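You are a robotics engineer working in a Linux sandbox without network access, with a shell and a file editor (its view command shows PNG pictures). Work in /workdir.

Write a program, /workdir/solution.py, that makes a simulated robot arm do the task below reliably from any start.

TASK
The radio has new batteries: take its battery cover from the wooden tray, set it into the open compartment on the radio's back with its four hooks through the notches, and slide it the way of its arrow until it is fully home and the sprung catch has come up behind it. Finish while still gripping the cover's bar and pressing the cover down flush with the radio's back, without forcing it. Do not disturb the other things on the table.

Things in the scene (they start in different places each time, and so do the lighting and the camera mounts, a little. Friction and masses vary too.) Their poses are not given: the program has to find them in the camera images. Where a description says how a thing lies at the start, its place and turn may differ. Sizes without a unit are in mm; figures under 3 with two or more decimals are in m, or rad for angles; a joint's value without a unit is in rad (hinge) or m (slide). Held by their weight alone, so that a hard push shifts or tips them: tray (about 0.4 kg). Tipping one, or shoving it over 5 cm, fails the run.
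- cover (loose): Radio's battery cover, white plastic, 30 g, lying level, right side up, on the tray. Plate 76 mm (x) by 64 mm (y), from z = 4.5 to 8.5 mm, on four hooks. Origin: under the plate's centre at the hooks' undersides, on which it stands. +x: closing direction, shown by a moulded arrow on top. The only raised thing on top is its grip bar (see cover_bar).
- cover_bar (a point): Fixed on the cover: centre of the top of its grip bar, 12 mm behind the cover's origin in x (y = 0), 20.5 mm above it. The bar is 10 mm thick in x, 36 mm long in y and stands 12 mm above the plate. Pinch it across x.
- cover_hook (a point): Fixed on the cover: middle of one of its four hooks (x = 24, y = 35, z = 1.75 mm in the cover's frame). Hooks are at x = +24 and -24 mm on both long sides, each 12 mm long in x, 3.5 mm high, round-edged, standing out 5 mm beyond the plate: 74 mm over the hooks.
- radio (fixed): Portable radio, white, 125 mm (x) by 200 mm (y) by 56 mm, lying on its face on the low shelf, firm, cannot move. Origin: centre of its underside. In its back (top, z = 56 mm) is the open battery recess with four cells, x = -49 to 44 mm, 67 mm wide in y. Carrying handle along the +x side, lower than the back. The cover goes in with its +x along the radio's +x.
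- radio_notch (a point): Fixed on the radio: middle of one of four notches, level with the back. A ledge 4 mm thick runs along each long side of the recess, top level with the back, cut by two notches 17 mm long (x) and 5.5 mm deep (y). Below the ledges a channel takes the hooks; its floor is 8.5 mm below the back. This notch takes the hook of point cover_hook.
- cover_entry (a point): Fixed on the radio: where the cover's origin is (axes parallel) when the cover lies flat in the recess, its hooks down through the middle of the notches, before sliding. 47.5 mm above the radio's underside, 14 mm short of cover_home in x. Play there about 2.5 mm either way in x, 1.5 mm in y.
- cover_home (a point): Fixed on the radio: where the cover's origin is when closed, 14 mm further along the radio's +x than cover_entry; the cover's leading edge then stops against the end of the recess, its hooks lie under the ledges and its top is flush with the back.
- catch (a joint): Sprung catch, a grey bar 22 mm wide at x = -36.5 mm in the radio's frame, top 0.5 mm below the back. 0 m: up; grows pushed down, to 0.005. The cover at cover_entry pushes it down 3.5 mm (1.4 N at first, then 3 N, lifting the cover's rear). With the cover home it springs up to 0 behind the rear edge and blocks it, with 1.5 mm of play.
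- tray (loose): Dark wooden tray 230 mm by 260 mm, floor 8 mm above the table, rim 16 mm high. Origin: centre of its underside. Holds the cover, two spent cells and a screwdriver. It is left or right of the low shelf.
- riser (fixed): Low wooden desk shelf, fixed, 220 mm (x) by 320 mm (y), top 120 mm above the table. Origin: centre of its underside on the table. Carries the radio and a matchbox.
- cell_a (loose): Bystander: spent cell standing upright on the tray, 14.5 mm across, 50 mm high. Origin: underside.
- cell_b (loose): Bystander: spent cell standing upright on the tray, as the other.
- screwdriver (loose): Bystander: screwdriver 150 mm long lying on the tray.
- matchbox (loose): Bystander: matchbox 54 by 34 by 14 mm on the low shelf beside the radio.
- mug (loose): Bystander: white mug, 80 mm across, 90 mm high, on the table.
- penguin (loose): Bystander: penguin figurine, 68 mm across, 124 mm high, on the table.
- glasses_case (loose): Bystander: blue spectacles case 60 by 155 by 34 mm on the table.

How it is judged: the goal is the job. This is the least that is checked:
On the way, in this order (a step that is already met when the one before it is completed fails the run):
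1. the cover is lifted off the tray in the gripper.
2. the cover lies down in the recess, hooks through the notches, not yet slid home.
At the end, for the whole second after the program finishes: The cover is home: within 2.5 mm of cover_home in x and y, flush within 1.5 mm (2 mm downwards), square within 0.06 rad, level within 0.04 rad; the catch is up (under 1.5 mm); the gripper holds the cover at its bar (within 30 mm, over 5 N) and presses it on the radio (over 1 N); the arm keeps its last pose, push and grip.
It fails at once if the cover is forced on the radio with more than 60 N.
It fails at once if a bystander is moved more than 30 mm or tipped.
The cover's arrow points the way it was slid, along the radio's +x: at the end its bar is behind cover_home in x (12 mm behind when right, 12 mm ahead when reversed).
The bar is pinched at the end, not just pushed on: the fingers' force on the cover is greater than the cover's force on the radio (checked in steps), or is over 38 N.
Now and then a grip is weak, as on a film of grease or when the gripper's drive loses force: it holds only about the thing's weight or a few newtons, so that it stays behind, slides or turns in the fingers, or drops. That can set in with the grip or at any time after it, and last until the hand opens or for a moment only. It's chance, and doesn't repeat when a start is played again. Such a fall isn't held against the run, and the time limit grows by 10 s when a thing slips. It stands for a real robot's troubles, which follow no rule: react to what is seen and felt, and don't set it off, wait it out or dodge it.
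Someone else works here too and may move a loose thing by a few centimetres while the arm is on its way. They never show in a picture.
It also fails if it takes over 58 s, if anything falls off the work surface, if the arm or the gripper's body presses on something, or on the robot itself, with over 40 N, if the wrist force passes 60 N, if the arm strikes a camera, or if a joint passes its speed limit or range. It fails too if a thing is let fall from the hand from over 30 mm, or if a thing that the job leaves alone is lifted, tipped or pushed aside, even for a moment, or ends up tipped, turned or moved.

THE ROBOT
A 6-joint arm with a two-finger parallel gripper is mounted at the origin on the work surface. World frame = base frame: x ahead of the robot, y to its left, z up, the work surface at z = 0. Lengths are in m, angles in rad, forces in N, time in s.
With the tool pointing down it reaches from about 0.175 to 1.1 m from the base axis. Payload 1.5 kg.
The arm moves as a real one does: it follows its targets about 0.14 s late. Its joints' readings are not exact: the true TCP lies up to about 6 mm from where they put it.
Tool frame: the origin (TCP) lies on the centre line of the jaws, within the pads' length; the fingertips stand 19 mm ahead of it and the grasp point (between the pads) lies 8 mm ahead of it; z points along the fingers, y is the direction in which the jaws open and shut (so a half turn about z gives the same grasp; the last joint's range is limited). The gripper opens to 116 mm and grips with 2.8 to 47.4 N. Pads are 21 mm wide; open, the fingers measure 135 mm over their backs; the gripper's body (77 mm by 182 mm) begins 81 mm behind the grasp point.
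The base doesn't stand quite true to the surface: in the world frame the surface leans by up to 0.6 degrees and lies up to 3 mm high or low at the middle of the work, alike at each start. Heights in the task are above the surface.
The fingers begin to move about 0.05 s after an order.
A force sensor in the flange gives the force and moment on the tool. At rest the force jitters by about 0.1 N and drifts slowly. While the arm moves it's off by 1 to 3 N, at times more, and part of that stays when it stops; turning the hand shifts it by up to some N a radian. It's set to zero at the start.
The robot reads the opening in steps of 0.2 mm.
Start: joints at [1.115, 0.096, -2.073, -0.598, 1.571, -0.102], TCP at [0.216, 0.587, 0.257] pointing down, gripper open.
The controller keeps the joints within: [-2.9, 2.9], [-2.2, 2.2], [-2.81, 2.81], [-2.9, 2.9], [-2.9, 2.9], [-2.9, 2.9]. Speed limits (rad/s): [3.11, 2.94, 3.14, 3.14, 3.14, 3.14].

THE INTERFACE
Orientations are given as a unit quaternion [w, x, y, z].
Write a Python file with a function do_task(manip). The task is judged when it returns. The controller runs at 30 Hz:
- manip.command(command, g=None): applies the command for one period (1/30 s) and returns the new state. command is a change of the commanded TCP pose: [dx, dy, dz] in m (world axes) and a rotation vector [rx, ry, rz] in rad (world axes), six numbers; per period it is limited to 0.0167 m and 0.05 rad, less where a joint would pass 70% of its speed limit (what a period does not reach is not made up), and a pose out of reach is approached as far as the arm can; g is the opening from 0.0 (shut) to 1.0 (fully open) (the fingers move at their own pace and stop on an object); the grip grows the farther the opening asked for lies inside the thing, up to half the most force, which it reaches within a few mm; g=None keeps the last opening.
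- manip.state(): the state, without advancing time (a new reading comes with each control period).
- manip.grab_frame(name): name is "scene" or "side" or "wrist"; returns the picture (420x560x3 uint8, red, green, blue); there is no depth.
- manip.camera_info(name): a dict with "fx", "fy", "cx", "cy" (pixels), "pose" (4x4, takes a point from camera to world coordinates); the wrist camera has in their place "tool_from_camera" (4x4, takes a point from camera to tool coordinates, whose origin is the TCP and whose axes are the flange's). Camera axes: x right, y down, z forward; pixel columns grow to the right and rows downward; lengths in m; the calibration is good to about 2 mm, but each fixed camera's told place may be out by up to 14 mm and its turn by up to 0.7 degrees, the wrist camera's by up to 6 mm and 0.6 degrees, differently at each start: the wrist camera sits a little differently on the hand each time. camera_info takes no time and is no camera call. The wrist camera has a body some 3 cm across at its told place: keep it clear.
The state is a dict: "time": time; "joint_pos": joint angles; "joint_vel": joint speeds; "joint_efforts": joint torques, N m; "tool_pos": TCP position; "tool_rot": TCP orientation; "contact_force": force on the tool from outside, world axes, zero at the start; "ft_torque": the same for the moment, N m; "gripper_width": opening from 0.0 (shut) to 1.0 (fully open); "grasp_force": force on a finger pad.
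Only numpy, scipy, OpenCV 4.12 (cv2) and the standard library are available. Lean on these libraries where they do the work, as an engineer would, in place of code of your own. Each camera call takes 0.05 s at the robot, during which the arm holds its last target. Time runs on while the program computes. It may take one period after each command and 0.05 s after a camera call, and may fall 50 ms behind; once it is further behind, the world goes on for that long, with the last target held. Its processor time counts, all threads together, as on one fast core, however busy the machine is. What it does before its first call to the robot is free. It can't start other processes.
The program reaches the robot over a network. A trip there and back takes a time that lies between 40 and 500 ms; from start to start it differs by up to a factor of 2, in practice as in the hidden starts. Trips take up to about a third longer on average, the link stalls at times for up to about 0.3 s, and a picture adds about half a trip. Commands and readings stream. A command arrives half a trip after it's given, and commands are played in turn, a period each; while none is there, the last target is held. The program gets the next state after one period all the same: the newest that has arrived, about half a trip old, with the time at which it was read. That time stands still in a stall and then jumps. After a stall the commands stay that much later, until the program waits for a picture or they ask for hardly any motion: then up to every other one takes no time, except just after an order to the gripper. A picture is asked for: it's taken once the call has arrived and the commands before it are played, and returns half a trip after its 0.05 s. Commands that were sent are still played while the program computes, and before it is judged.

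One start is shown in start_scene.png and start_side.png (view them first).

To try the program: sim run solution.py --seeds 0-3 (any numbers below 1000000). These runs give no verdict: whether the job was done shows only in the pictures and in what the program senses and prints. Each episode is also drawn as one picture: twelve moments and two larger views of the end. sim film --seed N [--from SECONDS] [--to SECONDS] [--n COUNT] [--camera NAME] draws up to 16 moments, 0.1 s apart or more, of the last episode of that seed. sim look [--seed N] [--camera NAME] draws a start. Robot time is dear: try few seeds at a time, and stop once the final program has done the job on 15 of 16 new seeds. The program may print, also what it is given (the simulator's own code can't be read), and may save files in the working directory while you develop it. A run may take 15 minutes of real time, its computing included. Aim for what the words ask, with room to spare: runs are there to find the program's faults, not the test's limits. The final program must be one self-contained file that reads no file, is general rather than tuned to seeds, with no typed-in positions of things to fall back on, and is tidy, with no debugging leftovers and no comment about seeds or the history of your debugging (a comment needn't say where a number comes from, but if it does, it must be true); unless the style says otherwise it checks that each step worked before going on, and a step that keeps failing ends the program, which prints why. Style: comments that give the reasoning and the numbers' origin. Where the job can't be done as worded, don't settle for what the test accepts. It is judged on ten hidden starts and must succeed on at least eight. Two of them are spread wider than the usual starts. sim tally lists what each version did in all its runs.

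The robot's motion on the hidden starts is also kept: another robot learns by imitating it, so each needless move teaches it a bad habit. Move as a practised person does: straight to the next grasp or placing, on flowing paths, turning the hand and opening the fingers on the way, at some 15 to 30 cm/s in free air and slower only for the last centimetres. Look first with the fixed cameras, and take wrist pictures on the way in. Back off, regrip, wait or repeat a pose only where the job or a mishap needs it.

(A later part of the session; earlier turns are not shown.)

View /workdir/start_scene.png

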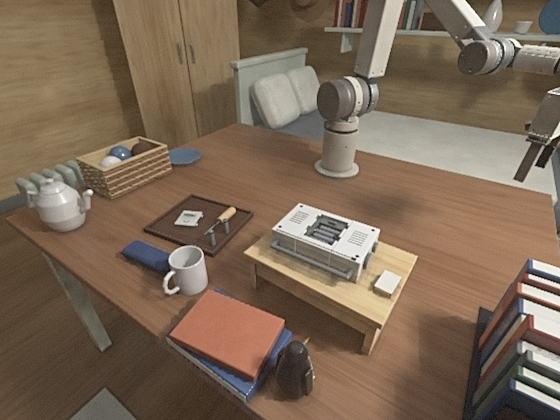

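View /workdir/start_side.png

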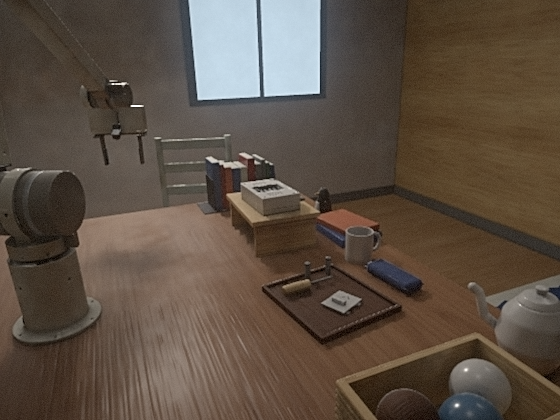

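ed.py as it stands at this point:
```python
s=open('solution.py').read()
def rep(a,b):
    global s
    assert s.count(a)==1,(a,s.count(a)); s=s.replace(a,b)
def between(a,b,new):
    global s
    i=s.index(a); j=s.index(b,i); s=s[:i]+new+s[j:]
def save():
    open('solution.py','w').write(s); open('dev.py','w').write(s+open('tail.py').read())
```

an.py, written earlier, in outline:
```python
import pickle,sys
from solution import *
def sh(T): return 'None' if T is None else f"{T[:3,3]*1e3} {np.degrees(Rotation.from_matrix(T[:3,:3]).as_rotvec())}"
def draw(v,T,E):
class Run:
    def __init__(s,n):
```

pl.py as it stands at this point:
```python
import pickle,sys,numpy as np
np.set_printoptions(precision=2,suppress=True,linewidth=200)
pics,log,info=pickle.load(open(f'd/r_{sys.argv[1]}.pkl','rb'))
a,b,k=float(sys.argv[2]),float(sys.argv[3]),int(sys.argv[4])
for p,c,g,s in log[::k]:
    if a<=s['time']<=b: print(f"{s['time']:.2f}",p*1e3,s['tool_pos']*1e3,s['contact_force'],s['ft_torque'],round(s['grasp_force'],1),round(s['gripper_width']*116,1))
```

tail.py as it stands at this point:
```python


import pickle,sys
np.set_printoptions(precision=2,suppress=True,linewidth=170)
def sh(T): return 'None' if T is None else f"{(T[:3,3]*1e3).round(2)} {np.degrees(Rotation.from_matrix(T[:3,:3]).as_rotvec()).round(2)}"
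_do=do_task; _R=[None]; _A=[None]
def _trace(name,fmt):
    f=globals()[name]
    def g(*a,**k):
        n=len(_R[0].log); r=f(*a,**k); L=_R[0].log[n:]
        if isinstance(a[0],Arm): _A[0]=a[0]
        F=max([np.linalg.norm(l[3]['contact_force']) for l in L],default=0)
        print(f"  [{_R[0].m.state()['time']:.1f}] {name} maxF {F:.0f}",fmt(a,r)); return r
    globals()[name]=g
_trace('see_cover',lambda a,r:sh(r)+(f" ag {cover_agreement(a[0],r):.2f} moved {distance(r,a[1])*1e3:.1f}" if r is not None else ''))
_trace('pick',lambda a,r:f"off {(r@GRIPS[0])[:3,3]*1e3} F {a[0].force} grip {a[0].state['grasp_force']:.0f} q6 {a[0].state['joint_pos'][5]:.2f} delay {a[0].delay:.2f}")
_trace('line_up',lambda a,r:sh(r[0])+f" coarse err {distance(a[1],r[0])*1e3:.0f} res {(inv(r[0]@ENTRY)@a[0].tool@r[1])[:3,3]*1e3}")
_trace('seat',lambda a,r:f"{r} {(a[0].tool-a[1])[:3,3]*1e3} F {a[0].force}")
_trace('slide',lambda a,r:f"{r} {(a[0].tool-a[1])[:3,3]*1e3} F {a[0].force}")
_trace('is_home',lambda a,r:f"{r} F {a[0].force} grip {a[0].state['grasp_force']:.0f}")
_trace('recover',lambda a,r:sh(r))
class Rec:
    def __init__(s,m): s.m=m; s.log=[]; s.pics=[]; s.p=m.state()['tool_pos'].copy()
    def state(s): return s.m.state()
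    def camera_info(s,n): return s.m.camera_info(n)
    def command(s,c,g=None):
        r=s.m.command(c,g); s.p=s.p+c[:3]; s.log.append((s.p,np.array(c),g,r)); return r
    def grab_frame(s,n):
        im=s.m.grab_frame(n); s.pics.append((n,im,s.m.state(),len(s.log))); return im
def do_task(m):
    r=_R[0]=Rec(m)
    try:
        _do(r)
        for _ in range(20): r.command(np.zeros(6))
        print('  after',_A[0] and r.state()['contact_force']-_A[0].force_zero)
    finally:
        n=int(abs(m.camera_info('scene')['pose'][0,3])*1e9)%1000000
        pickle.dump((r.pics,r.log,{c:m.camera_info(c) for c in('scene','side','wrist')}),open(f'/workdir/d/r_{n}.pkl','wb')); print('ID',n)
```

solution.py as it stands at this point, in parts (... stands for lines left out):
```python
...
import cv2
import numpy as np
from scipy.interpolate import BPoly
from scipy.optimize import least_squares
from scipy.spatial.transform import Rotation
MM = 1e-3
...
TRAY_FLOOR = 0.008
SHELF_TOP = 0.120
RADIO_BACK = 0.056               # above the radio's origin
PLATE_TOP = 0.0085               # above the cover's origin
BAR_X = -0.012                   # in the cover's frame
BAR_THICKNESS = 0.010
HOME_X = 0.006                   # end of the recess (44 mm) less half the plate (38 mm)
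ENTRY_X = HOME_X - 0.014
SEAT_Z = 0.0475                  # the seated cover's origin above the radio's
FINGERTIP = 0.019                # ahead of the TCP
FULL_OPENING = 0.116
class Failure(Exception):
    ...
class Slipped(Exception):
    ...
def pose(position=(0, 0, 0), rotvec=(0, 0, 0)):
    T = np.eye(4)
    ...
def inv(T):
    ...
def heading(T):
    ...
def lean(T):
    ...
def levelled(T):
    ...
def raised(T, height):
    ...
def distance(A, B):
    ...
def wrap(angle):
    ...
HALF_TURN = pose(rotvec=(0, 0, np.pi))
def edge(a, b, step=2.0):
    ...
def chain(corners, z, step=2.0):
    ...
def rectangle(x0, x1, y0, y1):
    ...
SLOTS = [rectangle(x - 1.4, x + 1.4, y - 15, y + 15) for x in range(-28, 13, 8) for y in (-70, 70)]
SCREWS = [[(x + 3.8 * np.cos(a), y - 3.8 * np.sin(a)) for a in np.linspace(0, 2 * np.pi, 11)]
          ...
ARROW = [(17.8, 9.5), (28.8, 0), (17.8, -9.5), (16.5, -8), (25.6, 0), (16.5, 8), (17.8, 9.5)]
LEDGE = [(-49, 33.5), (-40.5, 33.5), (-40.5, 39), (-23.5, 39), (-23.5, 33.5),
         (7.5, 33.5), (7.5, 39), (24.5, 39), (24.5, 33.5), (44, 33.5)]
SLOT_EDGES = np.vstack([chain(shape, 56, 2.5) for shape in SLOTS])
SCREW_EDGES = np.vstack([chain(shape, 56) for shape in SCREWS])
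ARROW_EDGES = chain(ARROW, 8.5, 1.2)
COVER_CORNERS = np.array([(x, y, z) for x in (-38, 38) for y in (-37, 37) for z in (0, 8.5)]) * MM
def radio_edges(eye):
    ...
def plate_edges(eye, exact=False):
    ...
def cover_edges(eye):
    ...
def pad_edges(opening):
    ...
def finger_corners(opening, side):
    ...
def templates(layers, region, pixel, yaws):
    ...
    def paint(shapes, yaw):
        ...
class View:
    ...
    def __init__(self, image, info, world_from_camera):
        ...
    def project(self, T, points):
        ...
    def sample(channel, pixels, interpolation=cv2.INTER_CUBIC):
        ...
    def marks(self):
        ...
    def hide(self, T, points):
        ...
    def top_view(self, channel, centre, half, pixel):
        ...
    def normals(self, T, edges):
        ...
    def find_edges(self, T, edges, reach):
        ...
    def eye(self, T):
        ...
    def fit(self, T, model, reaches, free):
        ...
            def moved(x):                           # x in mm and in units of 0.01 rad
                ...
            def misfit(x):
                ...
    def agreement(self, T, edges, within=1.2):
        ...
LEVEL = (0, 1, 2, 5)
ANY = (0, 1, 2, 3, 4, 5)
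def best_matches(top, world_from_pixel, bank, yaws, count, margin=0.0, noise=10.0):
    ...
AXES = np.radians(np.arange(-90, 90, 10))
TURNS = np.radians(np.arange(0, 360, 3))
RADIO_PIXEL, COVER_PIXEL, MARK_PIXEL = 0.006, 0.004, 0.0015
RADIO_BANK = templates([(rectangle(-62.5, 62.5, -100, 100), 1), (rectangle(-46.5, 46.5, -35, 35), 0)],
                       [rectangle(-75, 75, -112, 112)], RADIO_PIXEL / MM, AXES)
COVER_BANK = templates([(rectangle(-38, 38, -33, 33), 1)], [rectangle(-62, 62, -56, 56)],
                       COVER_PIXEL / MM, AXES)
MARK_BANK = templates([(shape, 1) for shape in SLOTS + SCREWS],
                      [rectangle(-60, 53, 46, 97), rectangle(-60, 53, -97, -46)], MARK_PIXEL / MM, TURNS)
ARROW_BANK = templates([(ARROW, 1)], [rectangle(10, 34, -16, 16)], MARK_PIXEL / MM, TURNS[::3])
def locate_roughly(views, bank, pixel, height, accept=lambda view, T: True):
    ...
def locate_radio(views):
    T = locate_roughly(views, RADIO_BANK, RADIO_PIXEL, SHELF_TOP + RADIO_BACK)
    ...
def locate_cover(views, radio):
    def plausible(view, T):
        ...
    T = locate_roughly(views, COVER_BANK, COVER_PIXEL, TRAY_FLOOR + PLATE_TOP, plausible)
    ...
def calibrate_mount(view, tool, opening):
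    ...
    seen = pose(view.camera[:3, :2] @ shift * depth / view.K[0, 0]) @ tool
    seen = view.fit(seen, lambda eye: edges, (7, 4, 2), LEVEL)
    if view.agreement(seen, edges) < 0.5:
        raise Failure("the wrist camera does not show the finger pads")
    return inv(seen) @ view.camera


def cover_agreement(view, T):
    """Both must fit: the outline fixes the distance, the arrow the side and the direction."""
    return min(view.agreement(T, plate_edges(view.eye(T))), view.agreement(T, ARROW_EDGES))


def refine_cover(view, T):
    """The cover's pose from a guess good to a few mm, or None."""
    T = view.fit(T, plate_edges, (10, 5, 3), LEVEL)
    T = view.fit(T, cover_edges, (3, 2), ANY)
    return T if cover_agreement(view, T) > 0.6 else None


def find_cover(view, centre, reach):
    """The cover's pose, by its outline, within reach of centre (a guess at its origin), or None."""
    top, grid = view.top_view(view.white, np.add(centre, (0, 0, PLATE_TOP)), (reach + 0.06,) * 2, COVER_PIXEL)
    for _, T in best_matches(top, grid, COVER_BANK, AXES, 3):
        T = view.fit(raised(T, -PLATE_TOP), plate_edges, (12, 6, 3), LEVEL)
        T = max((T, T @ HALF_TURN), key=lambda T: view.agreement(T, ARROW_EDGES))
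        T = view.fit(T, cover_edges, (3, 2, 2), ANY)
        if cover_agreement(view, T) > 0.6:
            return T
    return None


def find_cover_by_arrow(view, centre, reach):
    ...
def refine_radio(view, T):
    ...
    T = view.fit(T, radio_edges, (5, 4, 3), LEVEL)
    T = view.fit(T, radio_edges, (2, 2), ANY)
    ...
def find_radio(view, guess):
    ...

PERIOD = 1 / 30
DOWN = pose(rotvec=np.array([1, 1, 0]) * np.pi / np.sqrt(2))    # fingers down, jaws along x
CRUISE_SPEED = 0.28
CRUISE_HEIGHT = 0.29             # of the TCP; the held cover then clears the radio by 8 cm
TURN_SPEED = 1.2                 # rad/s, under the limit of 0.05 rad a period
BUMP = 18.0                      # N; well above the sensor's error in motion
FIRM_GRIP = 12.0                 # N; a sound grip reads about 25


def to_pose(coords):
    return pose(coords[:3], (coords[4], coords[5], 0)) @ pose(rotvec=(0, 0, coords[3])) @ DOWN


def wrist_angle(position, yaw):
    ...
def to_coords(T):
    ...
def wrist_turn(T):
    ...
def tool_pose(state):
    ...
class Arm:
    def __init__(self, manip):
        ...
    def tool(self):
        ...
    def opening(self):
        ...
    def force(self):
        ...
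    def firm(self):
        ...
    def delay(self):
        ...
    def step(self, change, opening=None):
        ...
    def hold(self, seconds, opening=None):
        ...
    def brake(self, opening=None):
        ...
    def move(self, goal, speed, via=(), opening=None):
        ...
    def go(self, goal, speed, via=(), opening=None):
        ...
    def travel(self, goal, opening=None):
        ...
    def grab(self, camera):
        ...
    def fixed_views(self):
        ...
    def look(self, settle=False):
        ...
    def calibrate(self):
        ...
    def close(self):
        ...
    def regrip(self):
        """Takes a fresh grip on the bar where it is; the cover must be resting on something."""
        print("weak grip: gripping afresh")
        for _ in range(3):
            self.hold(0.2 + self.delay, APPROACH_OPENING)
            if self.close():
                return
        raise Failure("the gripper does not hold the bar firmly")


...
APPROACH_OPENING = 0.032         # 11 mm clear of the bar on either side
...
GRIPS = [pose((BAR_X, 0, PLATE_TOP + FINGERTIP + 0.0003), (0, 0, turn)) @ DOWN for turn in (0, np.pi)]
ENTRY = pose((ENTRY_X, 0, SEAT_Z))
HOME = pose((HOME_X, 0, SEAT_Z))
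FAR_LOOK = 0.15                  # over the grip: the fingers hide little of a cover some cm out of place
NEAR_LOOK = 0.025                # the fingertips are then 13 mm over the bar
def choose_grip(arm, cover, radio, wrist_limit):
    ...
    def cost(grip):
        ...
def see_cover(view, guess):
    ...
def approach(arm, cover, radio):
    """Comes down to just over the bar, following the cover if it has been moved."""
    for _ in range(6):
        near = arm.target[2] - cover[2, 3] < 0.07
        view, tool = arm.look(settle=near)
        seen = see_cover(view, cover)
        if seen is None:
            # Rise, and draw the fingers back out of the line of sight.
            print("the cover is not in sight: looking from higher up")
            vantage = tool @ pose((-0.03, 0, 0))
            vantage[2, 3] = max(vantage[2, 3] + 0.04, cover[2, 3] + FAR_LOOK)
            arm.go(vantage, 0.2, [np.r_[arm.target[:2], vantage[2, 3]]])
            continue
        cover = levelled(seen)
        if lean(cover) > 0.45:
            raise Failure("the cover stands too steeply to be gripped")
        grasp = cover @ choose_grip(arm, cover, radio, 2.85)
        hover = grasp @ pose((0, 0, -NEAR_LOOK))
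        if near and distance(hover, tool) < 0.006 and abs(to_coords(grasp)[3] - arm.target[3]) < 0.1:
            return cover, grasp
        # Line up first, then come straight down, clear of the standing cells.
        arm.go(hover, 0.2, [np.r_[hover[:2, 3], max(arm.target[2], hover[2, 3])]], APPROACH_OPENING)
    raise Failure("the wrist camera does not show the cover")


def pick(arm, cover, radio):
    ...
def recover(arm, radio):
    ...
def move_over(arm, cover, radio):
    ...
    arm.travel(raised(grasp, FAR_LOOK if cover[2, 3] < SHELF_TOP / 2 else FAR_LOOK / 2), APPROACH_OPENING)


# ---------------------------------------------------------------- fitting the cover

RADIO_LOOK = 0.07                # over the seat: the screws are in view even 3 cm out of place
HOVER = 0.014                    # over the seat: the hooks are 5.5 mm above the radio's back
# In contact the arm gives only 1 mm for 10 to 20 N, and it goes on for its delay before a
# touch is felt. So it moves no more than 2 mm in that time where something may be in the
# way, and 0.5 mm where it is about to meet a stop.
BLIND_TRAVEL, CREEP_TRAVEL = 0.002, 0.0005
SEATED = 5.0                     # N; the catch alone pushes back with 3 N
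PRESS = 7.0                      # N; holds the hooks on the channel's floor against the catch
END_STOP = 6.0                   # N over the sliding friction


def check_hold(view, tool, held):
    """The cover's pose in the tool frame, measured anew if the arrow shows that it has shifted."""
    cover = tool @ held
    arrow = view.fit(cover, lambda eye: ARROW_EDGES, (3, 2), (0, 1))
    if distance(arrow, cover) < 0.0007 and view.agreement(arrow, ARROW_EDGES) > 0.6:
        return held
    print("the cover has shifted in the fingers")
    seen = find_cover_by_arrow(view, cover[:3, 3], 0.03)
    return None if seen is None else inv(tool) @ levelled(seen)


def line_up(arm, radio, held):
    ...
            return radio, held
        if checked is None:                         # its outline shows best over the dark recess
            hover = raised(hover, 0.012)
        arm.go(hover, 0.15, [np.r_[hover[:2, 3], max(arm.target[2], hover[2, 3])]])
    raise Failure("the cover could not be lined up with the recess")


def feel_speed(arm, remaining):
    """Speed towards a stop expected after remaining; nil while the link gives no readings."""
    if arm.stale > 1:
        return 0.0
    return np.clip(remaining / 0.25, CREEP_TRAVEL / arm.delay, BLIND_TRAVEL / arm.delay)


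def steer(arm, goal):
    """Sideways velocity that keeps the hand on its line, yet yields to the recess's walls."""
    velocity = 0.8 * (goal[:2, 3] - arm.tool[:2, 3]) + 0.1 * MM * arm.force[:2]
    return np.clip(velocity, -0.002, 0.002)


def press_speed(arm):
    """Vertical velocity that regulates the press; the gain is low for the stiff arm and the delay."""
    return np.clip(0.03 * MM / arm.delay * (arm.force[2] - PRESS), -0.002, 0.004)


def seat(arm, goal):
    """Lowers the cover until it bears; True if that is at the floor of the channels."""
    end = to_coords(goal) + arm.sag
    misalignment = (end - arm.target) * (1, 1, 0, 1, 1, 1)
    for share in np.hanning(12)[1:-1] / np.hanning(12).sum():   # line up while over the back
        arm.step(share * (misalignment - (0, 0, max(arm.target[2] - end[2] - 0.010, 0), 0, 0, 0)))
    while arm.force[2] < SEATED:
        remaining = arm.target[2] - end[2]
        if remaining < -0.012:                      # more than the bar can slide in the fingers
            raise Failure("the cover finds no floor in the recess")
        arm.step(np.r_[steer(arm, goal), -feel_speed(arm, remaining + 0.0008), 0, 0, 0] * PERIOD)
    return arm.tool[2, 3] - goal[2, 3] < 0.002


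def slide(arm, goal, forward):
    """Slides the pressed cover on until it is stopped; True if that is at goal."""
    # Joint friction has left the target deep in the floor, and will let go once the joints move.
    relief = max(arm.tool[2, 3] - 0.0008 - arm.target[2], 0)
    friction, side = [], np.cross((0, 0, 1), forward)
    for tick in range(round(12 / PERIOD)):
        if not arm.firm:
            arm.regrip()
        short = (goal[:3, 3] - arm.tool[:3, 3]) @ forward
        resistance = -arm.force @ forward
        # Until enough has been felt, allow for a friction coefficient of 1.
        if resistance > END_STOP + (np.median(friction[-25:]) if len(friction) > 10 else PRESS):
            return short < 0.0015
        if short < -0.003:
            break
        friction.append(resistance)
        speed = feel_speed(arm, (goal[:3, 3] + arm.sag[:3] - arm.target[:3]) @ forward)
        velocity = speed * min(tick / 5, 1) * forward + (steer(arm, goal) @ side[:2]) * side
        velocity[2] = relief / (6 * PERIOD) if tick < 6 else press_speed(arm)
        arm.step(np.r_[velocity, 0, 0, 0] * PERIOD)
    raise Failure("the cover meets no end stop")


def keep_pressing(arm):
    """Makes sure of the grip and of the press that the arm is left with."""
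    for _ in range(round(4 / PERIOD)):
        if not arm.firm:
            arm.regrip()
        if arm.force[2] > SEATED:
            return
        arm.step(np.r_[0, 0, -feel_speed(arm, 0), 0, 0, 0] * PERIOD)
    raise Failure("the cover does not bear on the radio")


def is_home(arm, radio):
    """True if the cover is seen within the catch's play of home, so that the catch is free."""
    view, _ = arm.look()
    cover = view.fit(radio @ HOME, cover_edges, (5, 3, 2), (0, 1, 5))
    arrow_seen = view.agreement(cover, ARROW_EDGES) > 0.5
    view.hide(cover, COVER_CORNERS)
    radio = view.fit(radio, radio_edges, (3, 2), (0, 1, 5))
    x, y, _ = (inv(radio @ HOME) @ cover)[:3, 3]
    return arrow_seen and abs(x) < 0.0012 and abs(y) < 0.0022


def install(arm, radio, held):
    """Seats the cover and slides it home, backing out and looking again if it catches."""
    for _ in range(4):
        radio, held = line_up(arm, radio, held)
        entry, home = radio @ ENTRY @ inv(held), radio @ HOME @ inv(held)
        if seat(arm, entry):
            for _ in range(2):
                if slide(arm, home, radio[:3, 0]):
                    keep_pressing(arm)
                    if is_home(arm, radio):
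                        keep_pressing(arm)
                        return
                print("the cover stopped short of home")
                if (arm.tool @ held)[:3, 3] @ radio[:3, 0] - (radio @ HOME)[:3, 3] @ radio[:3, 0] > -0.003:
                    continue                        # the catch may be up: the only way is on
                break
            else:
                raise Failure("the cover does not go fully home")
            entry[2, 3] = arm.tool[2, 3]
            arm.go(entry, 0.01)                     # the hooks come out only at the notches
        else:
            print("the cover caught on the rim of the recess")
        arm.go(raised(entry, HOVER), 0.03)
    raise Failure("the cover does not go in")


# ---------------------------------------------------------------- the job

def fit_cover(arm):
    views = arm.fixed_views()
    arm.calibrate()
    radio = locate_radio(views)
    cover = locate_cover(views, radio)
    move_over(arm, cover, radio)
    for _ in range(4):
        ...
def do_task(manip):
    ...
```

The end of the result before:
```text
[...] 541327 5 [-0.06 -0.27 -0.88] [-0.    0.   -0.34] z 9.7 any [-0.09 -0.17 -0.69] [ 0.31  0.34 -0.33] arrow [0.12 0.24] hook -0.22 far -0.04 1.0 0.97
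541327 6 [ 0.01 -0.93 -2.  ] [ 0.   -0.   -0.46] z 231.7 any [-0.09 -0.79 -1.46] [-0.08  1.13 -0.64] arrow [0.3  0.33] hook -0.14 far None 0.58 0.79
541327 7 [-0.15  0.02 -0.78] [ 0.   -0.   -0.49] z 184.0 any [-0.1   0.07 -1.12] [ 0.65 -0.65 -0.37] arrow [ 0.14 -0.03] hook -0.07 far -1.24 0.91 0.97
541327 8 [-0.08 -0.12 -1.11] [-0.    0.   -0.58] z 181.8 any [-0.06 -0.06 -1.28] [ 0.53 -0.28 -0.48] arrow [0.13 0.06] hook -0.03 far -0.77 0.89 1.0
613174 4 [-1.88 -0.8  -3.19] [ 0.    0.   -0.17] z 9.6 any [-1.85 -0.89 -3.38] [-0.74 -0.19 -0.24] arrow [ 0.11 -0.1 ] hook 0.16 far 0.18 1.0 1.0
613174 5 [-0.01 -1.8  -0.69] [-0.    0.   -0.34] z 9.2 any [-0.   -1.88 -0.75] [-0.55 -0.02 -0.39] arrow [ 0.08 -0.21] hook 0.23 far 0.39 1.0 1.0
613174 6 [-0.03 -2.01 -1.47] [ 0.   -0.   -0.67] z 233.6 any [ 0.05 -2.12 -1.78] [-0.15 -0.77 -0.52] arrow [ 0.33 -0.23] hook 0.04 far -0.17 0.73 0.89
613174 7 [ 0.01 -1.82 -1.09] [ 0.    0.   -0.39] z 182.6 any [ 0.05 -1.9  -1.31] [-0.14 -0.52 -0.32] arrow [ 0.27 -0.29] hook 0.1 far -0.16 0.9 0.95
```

```bash
cd /workdir; python3 - <<'E'
from ed import *
between("def cover_agreement","def find_cover(view",'''def cover_agreement(view, T):
    """Both must fit: the outline fixes the distance, the arrow the side and the direction."""
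    return min(view.agreement(T, plate_edges(view.eye(T), exact=True)), view.agreement(T, ARROW_EDGES))


def refine_cover(view, T, reaches=(10, 5, 3), either_way=False):
    """The cover's pose from a guess good to a few mm, or None."""
    T = view.fit(T, plate_edges, reaches, LEVEL)
    if either_way:
        T = max((T, T @ HALF_TURN), key=lambda T: view.agreement(T, ARROW_EDGES, 2))
    T = view.fit(T, cover_edges, (3, 2), ANY)
    return T if cover_agreement(view, T) > 0.6 else None


''')
rep('''        T = view.fit(raised(T, -PLATE_TOP), plate_edges, (12, 6, 3), LEVEL)
        T = max((T, T @ HALF_TURN), key=lambda T: view.agreement(T, ARROW_EDGES))
        T = view.fit(T, cover_edges, (3, 2, 2), ANY)
        if cover_agreement(view, T) > 0.6:
            return T
''','''        T = refine_cover(view, raised(T, -PLATE_TOP), either_way=True)
        if T is not None:
            return T
''')
rep("def refine_cover(view, T, reaches=(10, 5, 3), either_way=False):","def refine_cover(view, T, either_way=False):")
rep("T = view.fit(T, plate_edges, reaches, LEVEL)","T = view.fit(T, plate_edges, (11, 6, 3), LEVEL)")
rep('''FIRM_GRIP = 12.0                 # N; a sound grip reads about 25''','''FIRM_GRIP = 20.0                 # N on a pad; a sound grip reads 24''')
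rep('''            self.hold(0.2 + self.delay, APPROACH_OPENING)
''','''            self.hold(0.3, APPROACH_OPENING)
''')
rep('''            seen = refine_cover(view, cover) if cover[2, 3] < SHELF_TOP + RADIO_BACK / 2 else \\
                view.fit(cover, cover_edges, (5, 3, 2), (0, 1, 5))
''','''            seen = see_cover(view, cover)
''')
rep('''    if distance(arrow, cover) < 0.0007 and''','''    if distance(arrow, cover) < 0.0008 and''')
between("# In contact the arm gives","def check_hold",'''# In contact the arm gives only 1 mm for 5 to 20 N, and it goes on for its delay before a
# touch is felt. So it moves no more than 2 mm in that time where something may be in the
# way, and 0.6 mm where it is about to meet a stop.
BLIND_TRAVEL, CREEP_TRAVEL = 0.002, 0.0006
SEATED = 5.0                     # N; the catch alone pushes back with 3 N
PRESS = 8.0                      # N; holds the hooks on the channel's floor against the catch
END_STOP = 6.5                   # N; under that press the cover slides with 1 to 4 N
JAMMED = 16.0                    # N; the same, allowing for the jolt when the joints break loose


''')
between("def feel_speed","def steer",'''def feel_speed(arm, remaining):
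    """Speed towards a stop that the readings put remaining ahead; nil while the link is stalled.

    Friction in the joints holds the arm up to 3 mm behind its target, so only the readings
    tell how far there is to go. They are old by the delay.
    """
    if arm.stale > 1:
        return 0.0
    remaining -= np.linalg.norm(arm.last_step[:3]) / PERIOD * arm.delay / 2
    return np.clip(remaining, CREEP_TRAVEL, BLIND_TRAVEL) / arm.delay


''')
rep('''    remaining -= np.linalg.norm(arm.last_step[:3]) / PERIOD * arm.delay / 2
    return np.clip(remaining, CREEP_TRAVEL, BLIND_TRAVEL) / arm.delay
''','''    return np.clip(remaining / 2, CREEP_TRAVEL, BLIND_TRAVEL) / arm.delay
''')
rep('''tell how far there is to go. They are old by the delay.''','''tell how far there is to go. Half of that per delay is as fast as is free of overshoot.''')
rep("np.clip(0.03 * MM / arm.delay * (arm.force[2] - PRESS), -0.002, 0.004)","np.clip(0.04 * MM / arm.delay * (arm.force[2] - PRESS), -0.002, 0.004)")
rep('''        remaining = arm.target[2] - end[2]
        if remaining < -0.012:                      # more than the bar can slide in the fingers
            raise Failure("the cover finds no floor in the recess")
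        arm.step(np.r_[steer(arm, goal), -feel_speed(arm, remaining + 0.0008), 0, 0, 0] * PERIOD)
''','''        if arm.target[2] < end[2] - 0.015:          # more than the bar can slide in the fingers
            raise Failure("the cover finds no floor in the recess")
        speed = feel_speed(arm, arm.tool[2, 3] - goal[2, 3])
        arm.step(np.r_[steer(arm, goal), -speed, 0, 0, 0] * PERIOD)
''')
between("def slide(","# ---------------------------------------------------------------- the job",'''def slide(arm, goal, forward):
    """Slides the pressed cover on until it is stopped; returns how far short of goal that is."""
    # Joint friction has left the target deep in the floor, and will let go once the joints move.
    relief = max(arm.tool[2, 3] - 0.0003 - arm.target[2], 0)
    side = np.cross((0, 0, 1), forward)
    for tick in range(round(10 / PERIOD)):
        if arm.state["grasp_force"] < FIRM_GRIP / 2:    # too weak to push the bar
            arm.regrip()
        short = (goal[:3, 3] - arm.tool[:3, 3]) @ forward
        if -arm.force @ forward > (END_STOP if short < 0.001 else JAMMED):
            return short
        if short < -0.004:
            break
        velocity = feel_speed(arm, short) * min(tick / 5, 1) * forward + (steer(arm, goal) @ side[:2]) * side
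        velocity[2] = relief / (6 * PERIOD) if tick < 6 else press_speed(arm)
        arm.step(np.r_[velocity, 0, 0, 0] * PERIOD)
    raise Failure("the cover meets no end stop")


def secure(arm):
    """Makes sure of the grip and of the press that the arm is left with."""
    for _ in range(round(5 / PERIOD)):
        if not arm.firm:
            arm.regrip()
        if arm.force[2] > SEATED:
            return
        arm.step(np.r_[0, 0, -feel_speed(arm, 0), 0, 0, 0] * PERIOD)
    raise Failure("the cover does not bear on the radio")


def is_home(arm, radio):
    """True if the cover is seen within the catch's 1.5 mm of play of home, so that it is free."""
    view, _ = arm.look()
    # The leading edge has merged with the back; the trailing one stands against the dark recess.
    edges = np.vstack([edge((-38, 32, 8), (-38, -32, 8)), ARROW_EDGES])
    cover = view.fit(radio @ HOME, lambda eye: edges, (6, 3, 2), (0, 1, 5))
    if view.agreement(cover, edges) < 0.5:
        return False
    view.hide(cover, COVER_CORNERS)
    radio = view.fit(radio, radio_edges, (5, 3, 2), (0, 1, 5))
    x, y, _ = (inv(radio @ HOME) @ cover)[:3, 3]
    return abs(x) < 0.0012 and abs(y) < 0.0024


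def install(arm, radio, held):
    """Seats the cover and slides it home, backing out and looking again if it catches."""
    for _ in range(4):
        radio, held = line_up(arm, radio, held)
        entry, home = radio @ ENTRY @ inv(held), radio @ HOME @ inv(held)
        if not seat(arm, entry):
            print("the cover caught on the rim of the recess")
        elif slide(arm, home, radio[:3, 0]) > 0.003:
            print("the cover jammed under the ledges")
            entry[2, 3] = arm.tool[2, 3]
            arm.move(entry, 0.007)                  # the hooks come out only at the notches
            arm.hold(arm.delay)
        else:
            return finish(arm, radio, home)
        arm.go(raised(entry, HOVER), 0.03)
    raise Failure("the cover does not go in")


def finish(arm, radio, home):
    """Checks the closed cover. The catch may be up by now, so the only way left is onwards."""
    for _ in range(3):
        secure(arm)
        if is_home(arm, radio):
            return secure(arm)
        print("the cover is not yet home: pushing on")
        home = pose(0.001 * radio[:3, 0]) @ home
        slide(arm, home, radio[:3, 0])
    raise Failure("the cover does not go fully home")


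''')
save()
t=open('tail.py').read()
t=t.replace("_trace('slide',lambda a,r:f\"{r} ","_trace('slide',lambda a,r:f\"{r*1e3:.2f} ")
open('tail.py','w').write(t); save()
E
cat > an3.py <<'E'
from an import *
n=int(sys.argv[1]);R=Run(n)
v,t=R.V(-1); g=t@inv(GRIPS[0])@inv(HOME); radio=find_radio(v,levelled(g)); radio=levelled(radio@ENTRY)@inv(ENTRY)
view,t=R.V(-1)
edges = np.vstack([edge((-38, 32, 8), (-38, -32, 8)), ARROW_EDGES])
cover = view.fit(radio @ HOME, lambda eye: edges, (6, 3, 2), (0, 1, 5)); print(view.agreement(cover,edges),sh(inv(radio@HOME)@cover))
E
python3 an3.py 924173; sim run dev.py --seeds 0-3
```

```text
0.9852941176470589 [0.29 0.03 0.  ] [0.   0.   0.01]
seed 0: ran (20.26 s, 0.73 s of it while the program computed)
  peaks (forces smoothed over 0.04 s; joint_speed as a share of its limit): {'wrist_N': 20.37, 'joint_speed': 0.31}
  printed:
      [4.6] see_cover maxF 0 [ 450.99 -166.07   14.55] [ -0.05  -0.68 -22.06] ag 1.00 moved 16.4
      [6.0] see_cover maxF 0 [ 450.96 -167.12    9.72] [  0.12   0.41 -22.03] ag 1.00 moved 1.0
      [7.6] see_cover maxF 0 [ 449.66 -167.08    9.16] [  0.1    0.22 -22.46] ag 0.95 moved 1.3
      [7.6] pick maxF 12 off [-1.63 -0.11  0.21] F [-0.05  0.57  7.97] grip 28 q6 -1.68 delay 0.28
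      [11.7] line_up maxF 3 [466.27 285.92 123.7 ] [ 0.    0.   -3.47] coarse err 25 res [ 0.71 -2.11 15.08]
      [14.4] seat maxF 6 True [ 0.01  0.02 -0.51] F [-1.03 -0.78  5.28]
      [18.0] slide maxF 22 -0.65 [ 0.65 -0.02 -0.78] F [-7.34 -1.12 12.26]
      [18.2] is_home maxF 0 True F [-10.12  -1.35  15.21] grip 30
    the cover is home
      after [-10.26  -1.45  15.4 ]
    ID 42091
seed 1: ran (19.05 s, 0.62 s of it while the program computed)
  peaks (forces smoothed over 0.04 s; joint_speed as a share of its limit): {'wrist_N': 20.26, 'joint_speed': 0.28}
  printed:
      [4.0] see_cover maxF 0 [580.59  89.48  12.61] [-0.38 -1.13 12.21] ag 1.00 moved 9.5
      [5.5] see_cover maxF 0 [580.3   88.24   9.42] [-0.52 -0.46 11.96] ag 1.00 moved 1.3
      [6.9] see_cover maxF 0 [580.91  87.97   9.09] [-0.5  -0.24 11.82] ag 1.00 moved 0.7
      [6.9] pick maxF 12 off [-1.74  0.09  0.71] F [0.17 0.98 7.39] grip 26 q6 -1.74 delay 0.28
      [10.8] line_up maxF 3 [ 565.25 -315.74  121.14] [0.   0.   6.16] coarse err 9 res [ 0.16  0.54 14.74]
      [13.1] seat maxF 6 True [ 0.05 -0.23  0.34] F [-0.68  0.83  5.04]
      [16.8] slide maxF 22 -0.56 [0.55 0.1  0.12] F [-6.52 -0.4  11.52]
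      [17.0] is_home maxF 0 True F [-9.68  0.07 13.65] grip 27
    the cover is home
      after [-9.86  0.22 13.81]
    ID 613174
seed 2: ran (22.57 s, 0.7 s of it while the program computed)
  peaks (forces smoothed over 0.04 s; joint_speed as a share of its limit): {'wrist_N': 22.78, 'joint_speed': 0.25}
  printed:
      [5.5] see_cover maxF 0 [ 470.87 -348.12   14.72] [  0.68  -0.13 -18.63] ag 1.00 moved 20.8
      [7.0] see_cover maxF 0 [ 469.29 -350.46   10.14] [  0.19  -0.27 -18.95] ag 1.00 moved 2.8
      [8.6] see_cover maxF 0 [ 468.09 -351.07    9.44] [ -0.15  -0.33 -18.86] ag 0.97 moved 1.3
      [8.6] pick maxF 8 off [-2.02 -0.28  0.3 ] F [0.15 0.29 3.47] grip 24 q6 -2.00 delay 0.32
      [13.2] line_up maxF 1 [442.78 223.06 122.76] [  0.     0.   -10.85] coarse err 17 res [ 1.68  1.23 15.15]
      [15.8] seat maxF 5 True [-0.05  0.35  0.27] F [-0.57 -1.08  5.09]
      [20.2] slide maxF 22 -0.43 [ 0.37 -0.39 -0.12] F [-6.97 -0.5  12.63]
      [20.4] is_home maxF 0 True F [-13.5   -2.01  18.16] grip 28
    the cover is home
      after [-13.63  -2.16  18.31]
    ID 924173
seed 3: ran (19.1 s, 0.69 s of it while the program computed)
  peaks (forces smoothed over 0.04 s; joint_speed as a share of its limit): {'wrist_N': 18.51, 'joint_speed': 0.34}
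  printed:
      [3.4] see_cover maxF 0 [418.37 245.    14.76] [  0.69   0.08 -36.64] ag 1.00 moved 15.1
      [4.9] see_cover maxF 0 [418.4  243.02  10.23] [  0.38   0.35 -36.52] ag 1.00 moved 2.0
      [6.4] see_cover maxF 0 [418.24 243.7    9.85] [  0.3    0.31 -36.84] ag 0.97 moved 0.7
      [6.4] pick maxF 8 off [ 0.07 -0.1   0.59] F [-0.26  1.03  4.6 ] grip 25 q6 -0.52 delay 0.30
      [10.9] line_up maxF 2 [ 408.76 -321.28  120.72] [ 0.    0.   -0.04] coarse err 6 res [ 1.73  2.37 17.16]
      [13.1] seat maxF 5 True [-0.01 -0.31  1.23] F [-0.82  1.26  5.29]
      [16.8] slide maxF 19 -0.50 [0.5  0.05 0.9 ] F [-7.28  1.   12.39]
      [17.0] is_home maxF 0 True F [-11.11   2.88  15.96] grip 28
    the cover is home
      after [-10.86   2.33  15.38]
    ID 541327
seed 0 drawn, picture: /workdir/pics/film_29_0.png
seed 1 drawn, picture: /workdir/pics/film_29_1.png
seed 2 drawn, picture: /workdir/pics/film_29_2.png
seed 3 drawn, picture: /workdir/pics/film_29_3.png
4 run
```

View /workdir/pics/film_29_3.png

```bash
cd /workdir; python3 pl.py 541327 8.5 17.5 4
```

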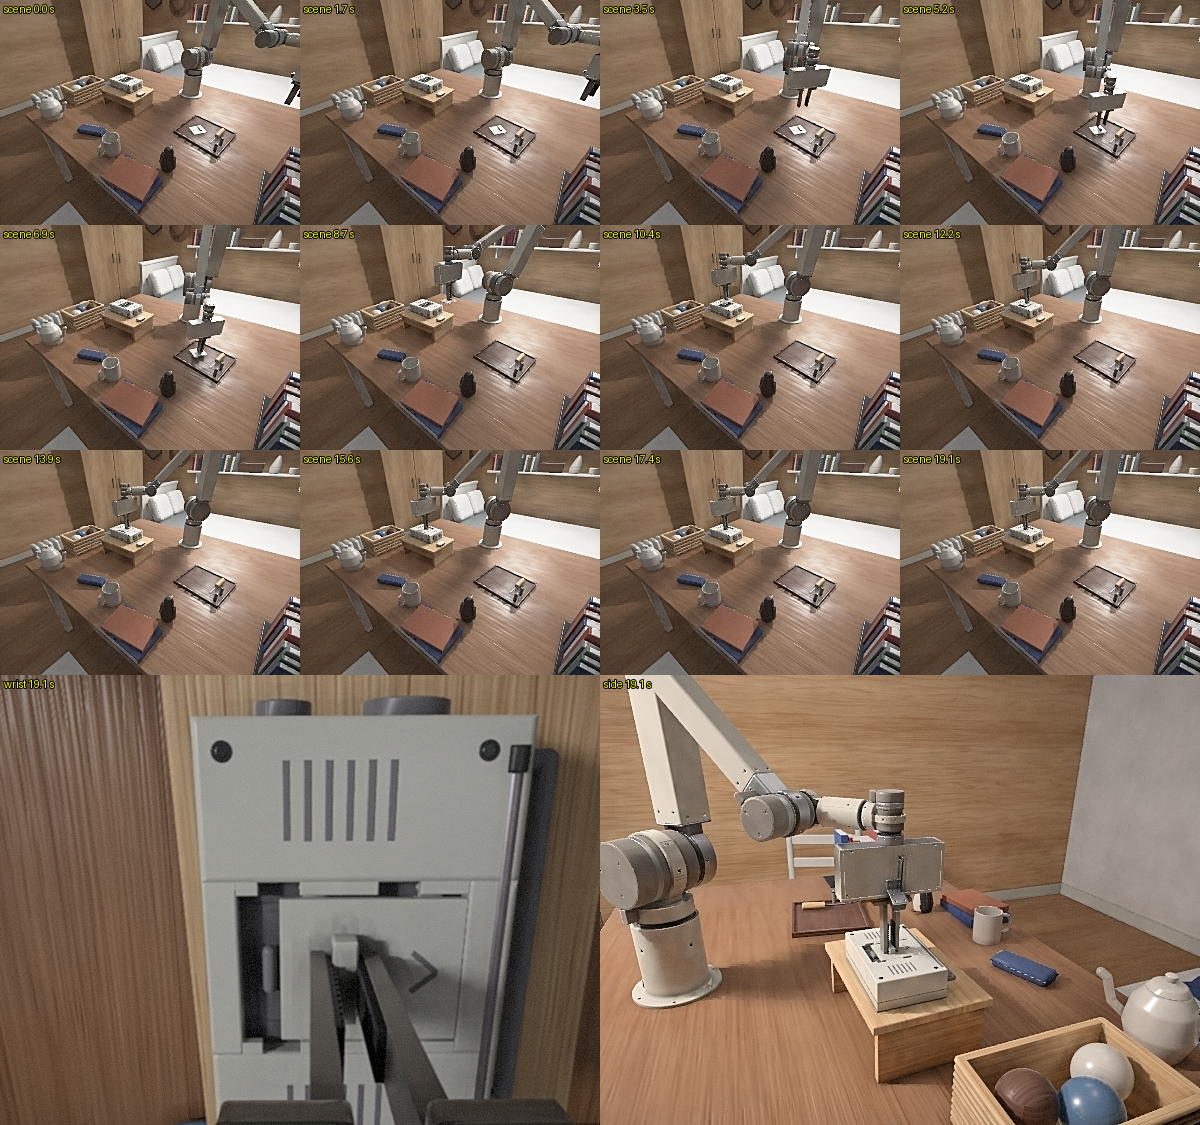

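```text
8.50 [ 394.19 -163.9   275.35] [394.88 -66.92 264.61] [ 0.14  0.09 -0.05] [-0.01  0.01  0.  ] 24.1 9.7
8.63 [ 392.9  -200.74  275.26] [ 393.72 -103.29  269.65] [-0.33  0.65 -0.45] [-0.01 -0.   -0.  ] 24.1 9.7
8.77 [ 391.61 -237.54  273.81] [ 391.09 -139.02  270.56] [-0.93  1.04 -0.81] [-0.01  0.02  0.01] 24.1 9.7
8.90 [ 390.31 -274.17  270.82] [ 389.66 -175.3   270.99] [ 0.04 -0.39 -1.22] [-0.02  0.01  0.  ] 24.1 9.7
9.03 [ 389.24 -304.16  266.85] [ 388.53 -211.75  270.47] [ 0.52  1.41 -1.06] [-0.02  0.    0.01] 24.1 9.7
9.17 [ 388.86 -314.79  264.97] [ 387.37 -248.15  268.51] [0.38 0.63 0.33] [-0.02  0.    0.02] 24.1 9.7
9.73 [ 388.93 -315.47  264.82] [ 388.41 -313.37  265.2 ] [-0.4   0.12 -0.58] [-0.02  0.01  0.  ] 24.1 9.7
9.88 [ 389.52 -317.07  259.52] [ 388.92 -313.91  265.92] [-0.79  0.16 -0.81] [-0.03  0.02  0.01] 24.1 9.7
10.01 [ 389.87 -318.24  243.64] [ 389.53 -314.71  265.34] [-0.51  0.24 -0.51] [-0.01  0.02  0.  ] 24.1 9.7
10.14 [ 389.93 -318.7   225.08] [ 391.88 -318.5   261.93] [-1.19  0.62 -0.13] [0.01 0.04 0.01] 24.1 9.7
10.28 [ 389.9  -318.79  214.  ] [ 393.71 -321.55  248.73] [ 0.25 -0.54  0.  ] [-0.01  0.    0.02] 24.1 9.7
10.41 [ 389.89 -318.8   212.19] [ 392.7  -321.02  229.41] [-0.65  0.06 -1.43] [0.   0.02 0.  ] 24.1 9.7
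10.54 [ 389.89 -318.8   212.19] [ 391.49 -319.9   217.17] [-0.26  0.37 -0.34] [-0.01  0.02  0.01] 24.1 9.7
10.91 [ 389.87 -318.83  212.08] [ 390.51 -318.89  213.66] [-0.14 -0.1  -0.29] [-0.    0.02 -0.  ] 24.1 9.7
11.04 [ 389.03 -319.98  209.21] [ 390.26 -318.63  213.3 ] [-0.37  0.   -0.38] [-0.02  0.01  0.01] 24.1 9.7
11.17 [ 388.18 -321.13  207.5 ] [ 390.27 -318.69  213.23] [-0.18  0.23 -0.27] [-0.    0.01  0.  ] 24.1 9.7
11.30 [ 388.07 -321.32  206.79] [ 389.43 -319.81  211.01] [-0.46 -0.11 -1.01] [-0.03  0.02 -0.  ] 24.1 9.7
11.43 [ 388.07 -321.44  205.89] [ 388.19 -320.58  208.32] [-0.42  0.26 -0.62] [-0.02  0.02 -0.  ] 24.1 9.7
11.57 [ 388.14 -321.49  204.99] [ 388.13 -321.09  207.56] [-0.7   0.33 -0.56] [-0.02  0.01 -0.  ] 24.1 9.7
11.71 [ 388.21 -321.51  204.09] [ 388.21 -321.22  206.77] [-0.74  0.55 -0.35] [-0.02  0.04  0.  ] 24.1 9.7
11.84 [ 388.27 -321.52  203.18] [ 388.32 -321.16  205.8 ] [-0.54  0.42 -0.93] [-0.    0.03  0.01] 24.1 9.7
11.97 [ 388.33 -321.53  202.28] [ 388.37 -321.18  204.84] [-0.39  0.23 -0.8 ] [-0.02  0.02  0.01] 24.1 9.7
12.11 [ 388.37 -321.55  201.38] [ 388.41 -321.21  203.94] [-0.37  0.25 -0.24] [-0.02  0.01 -0.  ] 24.1 9.7
12.24 [ 388.42 -321.55  200.48] [ 388.44 -321.24  203.03] [-0.38  0.1  -0.34] [-0.02  0.01  0.  ] 24.1 9.7
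12.38 [ 388.46 -321.56  199.57] [ 388.48 -321.27  202.13] [-0.68  0.15 -0.39] [-0.02  0.02  0.01] 24.1 9.7
12.50 [ 388.5  -321.56  198.67] [ 388.5  -321.3   201.28] [-0.45  0.11 -0.16] [-0.01  0.02 -0.  ] 24.1 9.7
12.64 [ 388.52 -321.55  197.77] [ 388.71 -321.51  200.61] [-0.29  0.27  0.98] [ 0.05  0.07 -0.  ] 24.2 9.7
12.78 [ 388.53 -321.52  196.94] [ 388.72 -321.53  199.7 ] [-0.47  0.38  1.42] [0.05 0.07 0.01] 24.3 9.7
12.91 [ 388.54 -321.49  196.32] [ 388.73 -321.53  198.78] [-0.42  0.67  1.78] [0.05 0.07 0.  ] 24.3 9.7
13.04 [ 388.55 -321.47  195.91] [ 388.72 -321.52  197.98] [-0.65  0.7   2.79] [ 0.07  0.1  -0.01] 24.3 9.7
13.18 [ 388.6  -321.42  196.36] [ 388.95 -321.77  197.78] [-1.08  1.84  5.93] [ 0.23  0.24 -0.03] 25.0 9.7
13.31 [ 389.23 -321.34  197.55] [ 389.13 -321.96  197.71] [-1.32  1.87  6.64] [ 0.19  0.22 -0.01] 25.3 9.7
13.44 [ 390.13 -321.25  197.53] [ 389.13 -321.97  197.72] [-0.94  1.62  6.32] [ 0.15  0.21 -0.02] 25.2 9.7
13.57 [ 391.04 -321.17  197.51] [ 389.14 -321.97  197.74] [-1.19  1.62  6.24] [ 0.13  0.16 -0.01] 25.1 9.7
13.71 [ 391.94 -321.08  197.48] [ 389.16 -321.97  197.74] [-0.28  0.7   5.81] [-0.    0.02  0.02] 25.0 9.7
13.84 [ 392.84 -321.    197.46] [ 389.18 -321.98  197.63] [-0.47  1.65  8.51] [0.13 0.05 0.05] 26.2 9.7
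13.97 [ 393.74 -320.9   197.58] [ 389.35 -321.99  197.5 ] [-5.02  1.24 17.61] [-0.04  0.98 -0.02] 28.1 9.7
14.11 [ 394.65 -320.82  197.74] [ 390.06 -322.03  197.52] [-4.67  0.45 15.86] [-0.24  0.93 -0.01] 27.8 9.7
14.24 [ 395.55 -320.74  197.89] [ 390.88 -322.    197.53] [-4.31 -0.44 14.45] [-0.38  0.89 -0.02] 27.6 9.7
14.38 [ 396.45 -320.68  198.01] [ 391.71 -321.87  197.53] [-4.08 -0.54 13.65] [-0.43  0.82 -0.02] 27.4 9.7
14.51 [ 397.35 -320.64  198.12] [ 392.55 -321.74  197.53] [-4.07 -0.44 12.81] [-0.42  0.81 -0.01] 27.3 9.7
14.64 [ 398.26 -320.61  198.21] [ 393.41 -321.62  197.56] [-4.22 -0.89 12.21] [-0.41  0.77 -0.01] 27.2 9.7
14.78 [ 399.16 -320.59  198.29] [ 394.28 -321.51  197.54] [-3.86 -0.48 11.88] [-0.38  0.74 -0.04] 27.1 9.7
14.91 [ 400.06 -320.59  198.37] [ 395.15 -321.44  197.56] [-4.   -0.46 11.53] [-0.37  0.73 -0.03] 27.1 9.7
15.04 [ 400.96 -320.58  198.44] [ 396.02 -321.37  197.56] [-4.03 -0.73 11.27] [-0.36  0.71 -0.03] 27.0 9.7
15.18 [ 401.86 -320.59  198.5 ] [ 396.9  -321.31  197.56] [-3.55 -0.41 11.01] [-0.3   0.71 -0.03] 27.0 9.7
15.31 [ 402.77 -320.6   198.57] [ 397.78 -321.28  197.57] [-3.38 -0.25 10.33] [-0.3   0.63 -0.02] 26.9 9.7
15.44 [ 403.67 -320.61  198.62] [ 398.71 -321.22  197.57] [-2.55 -0.82  9.41] [-0.33  0.44 -0.03] 26.8 9.7
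15.57 [ 404.52 -320.63  198.65] [ 399.66 -321.17  197.58] [-0.99 -0.54  8.36] [-0.31  0.16 -0.04] 26.6 9.7
15.71 [ 405.16 -320.66  198.66] [ 400.6  -321.12  197.59] [-0.49 -0.42  8.11] [-0.3   0.1  -0.04] 26.6 9.7
15.84 [ 405.6  -320.69  198.68] [ 401.36 -321.13  197.57] [-0.97 -0.34  8.43] [-0.3   0.19 -0.04] 26.7 9.7
15.97 [ 405.9  -320.71  198.71] [ 401.88 -321.16  197.54] [-3.09 -0.   10.05] [-0.21  0.66 -0.03] 27.0 9.7
16.11 [ 406.17 -320.73  198.75] [ 402.26 -321.2   197.53] [-3.32 -0.1   9.49] [-0.25  0.6  -0.02] 26.9 9.7
16.23 [ 406.44 -320.74  198.79] [ 402.53 -321.22  197.53] [-2.92 -0.22  9.73] [-0.27  0.61 -0.03] 26.9 9.7
16.38 [ 406.71 -320.75  198.82] [ 402.8  -321.24  197.54] [-3.09 -0.34  9.36] [-0.29  0.59 -0.03] 26.8 9.7
16.51 [ 406.98 -320.77  198.86] [ 403.05 -321.25  197.54] [-3.   -0.45  8.75] [-0.3   0.57 -0.03] 26.8 9.7
16.64 [ 407.25 -320.78  198.88] [ 403.28 -321.25  197.54] [-4.79  0.31  9.93] [-0.22  0.87 -0.01] 26.9 9.7
16.77 [ 407.52 -320.78  198.94] [ 403.35 -321.29  197.52] [-7.57  0.91 11.86] [-0.04  1.51  0.04] 27.2 9.7
17.14 [ 407.52 -320.78  198.94] [ 403.44 -321.38  197.49] [-11.24   2.73  14.44] [0.3  2.22 0.14] 28.0 9.7
17.27 [ 407.52 -320.78  198.94] [ 403.44 -321.38  197.49] [-11.16   2.38  14.55] [0.3  2.23 0.13] 28.0 9.7
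17.41 [ 407.52 -320.78  198.94] [ 403.44 -321.38  197.49] [-11.12   2.46  14.87] [0.29 2.22 0.14] 28.0 9.7
```

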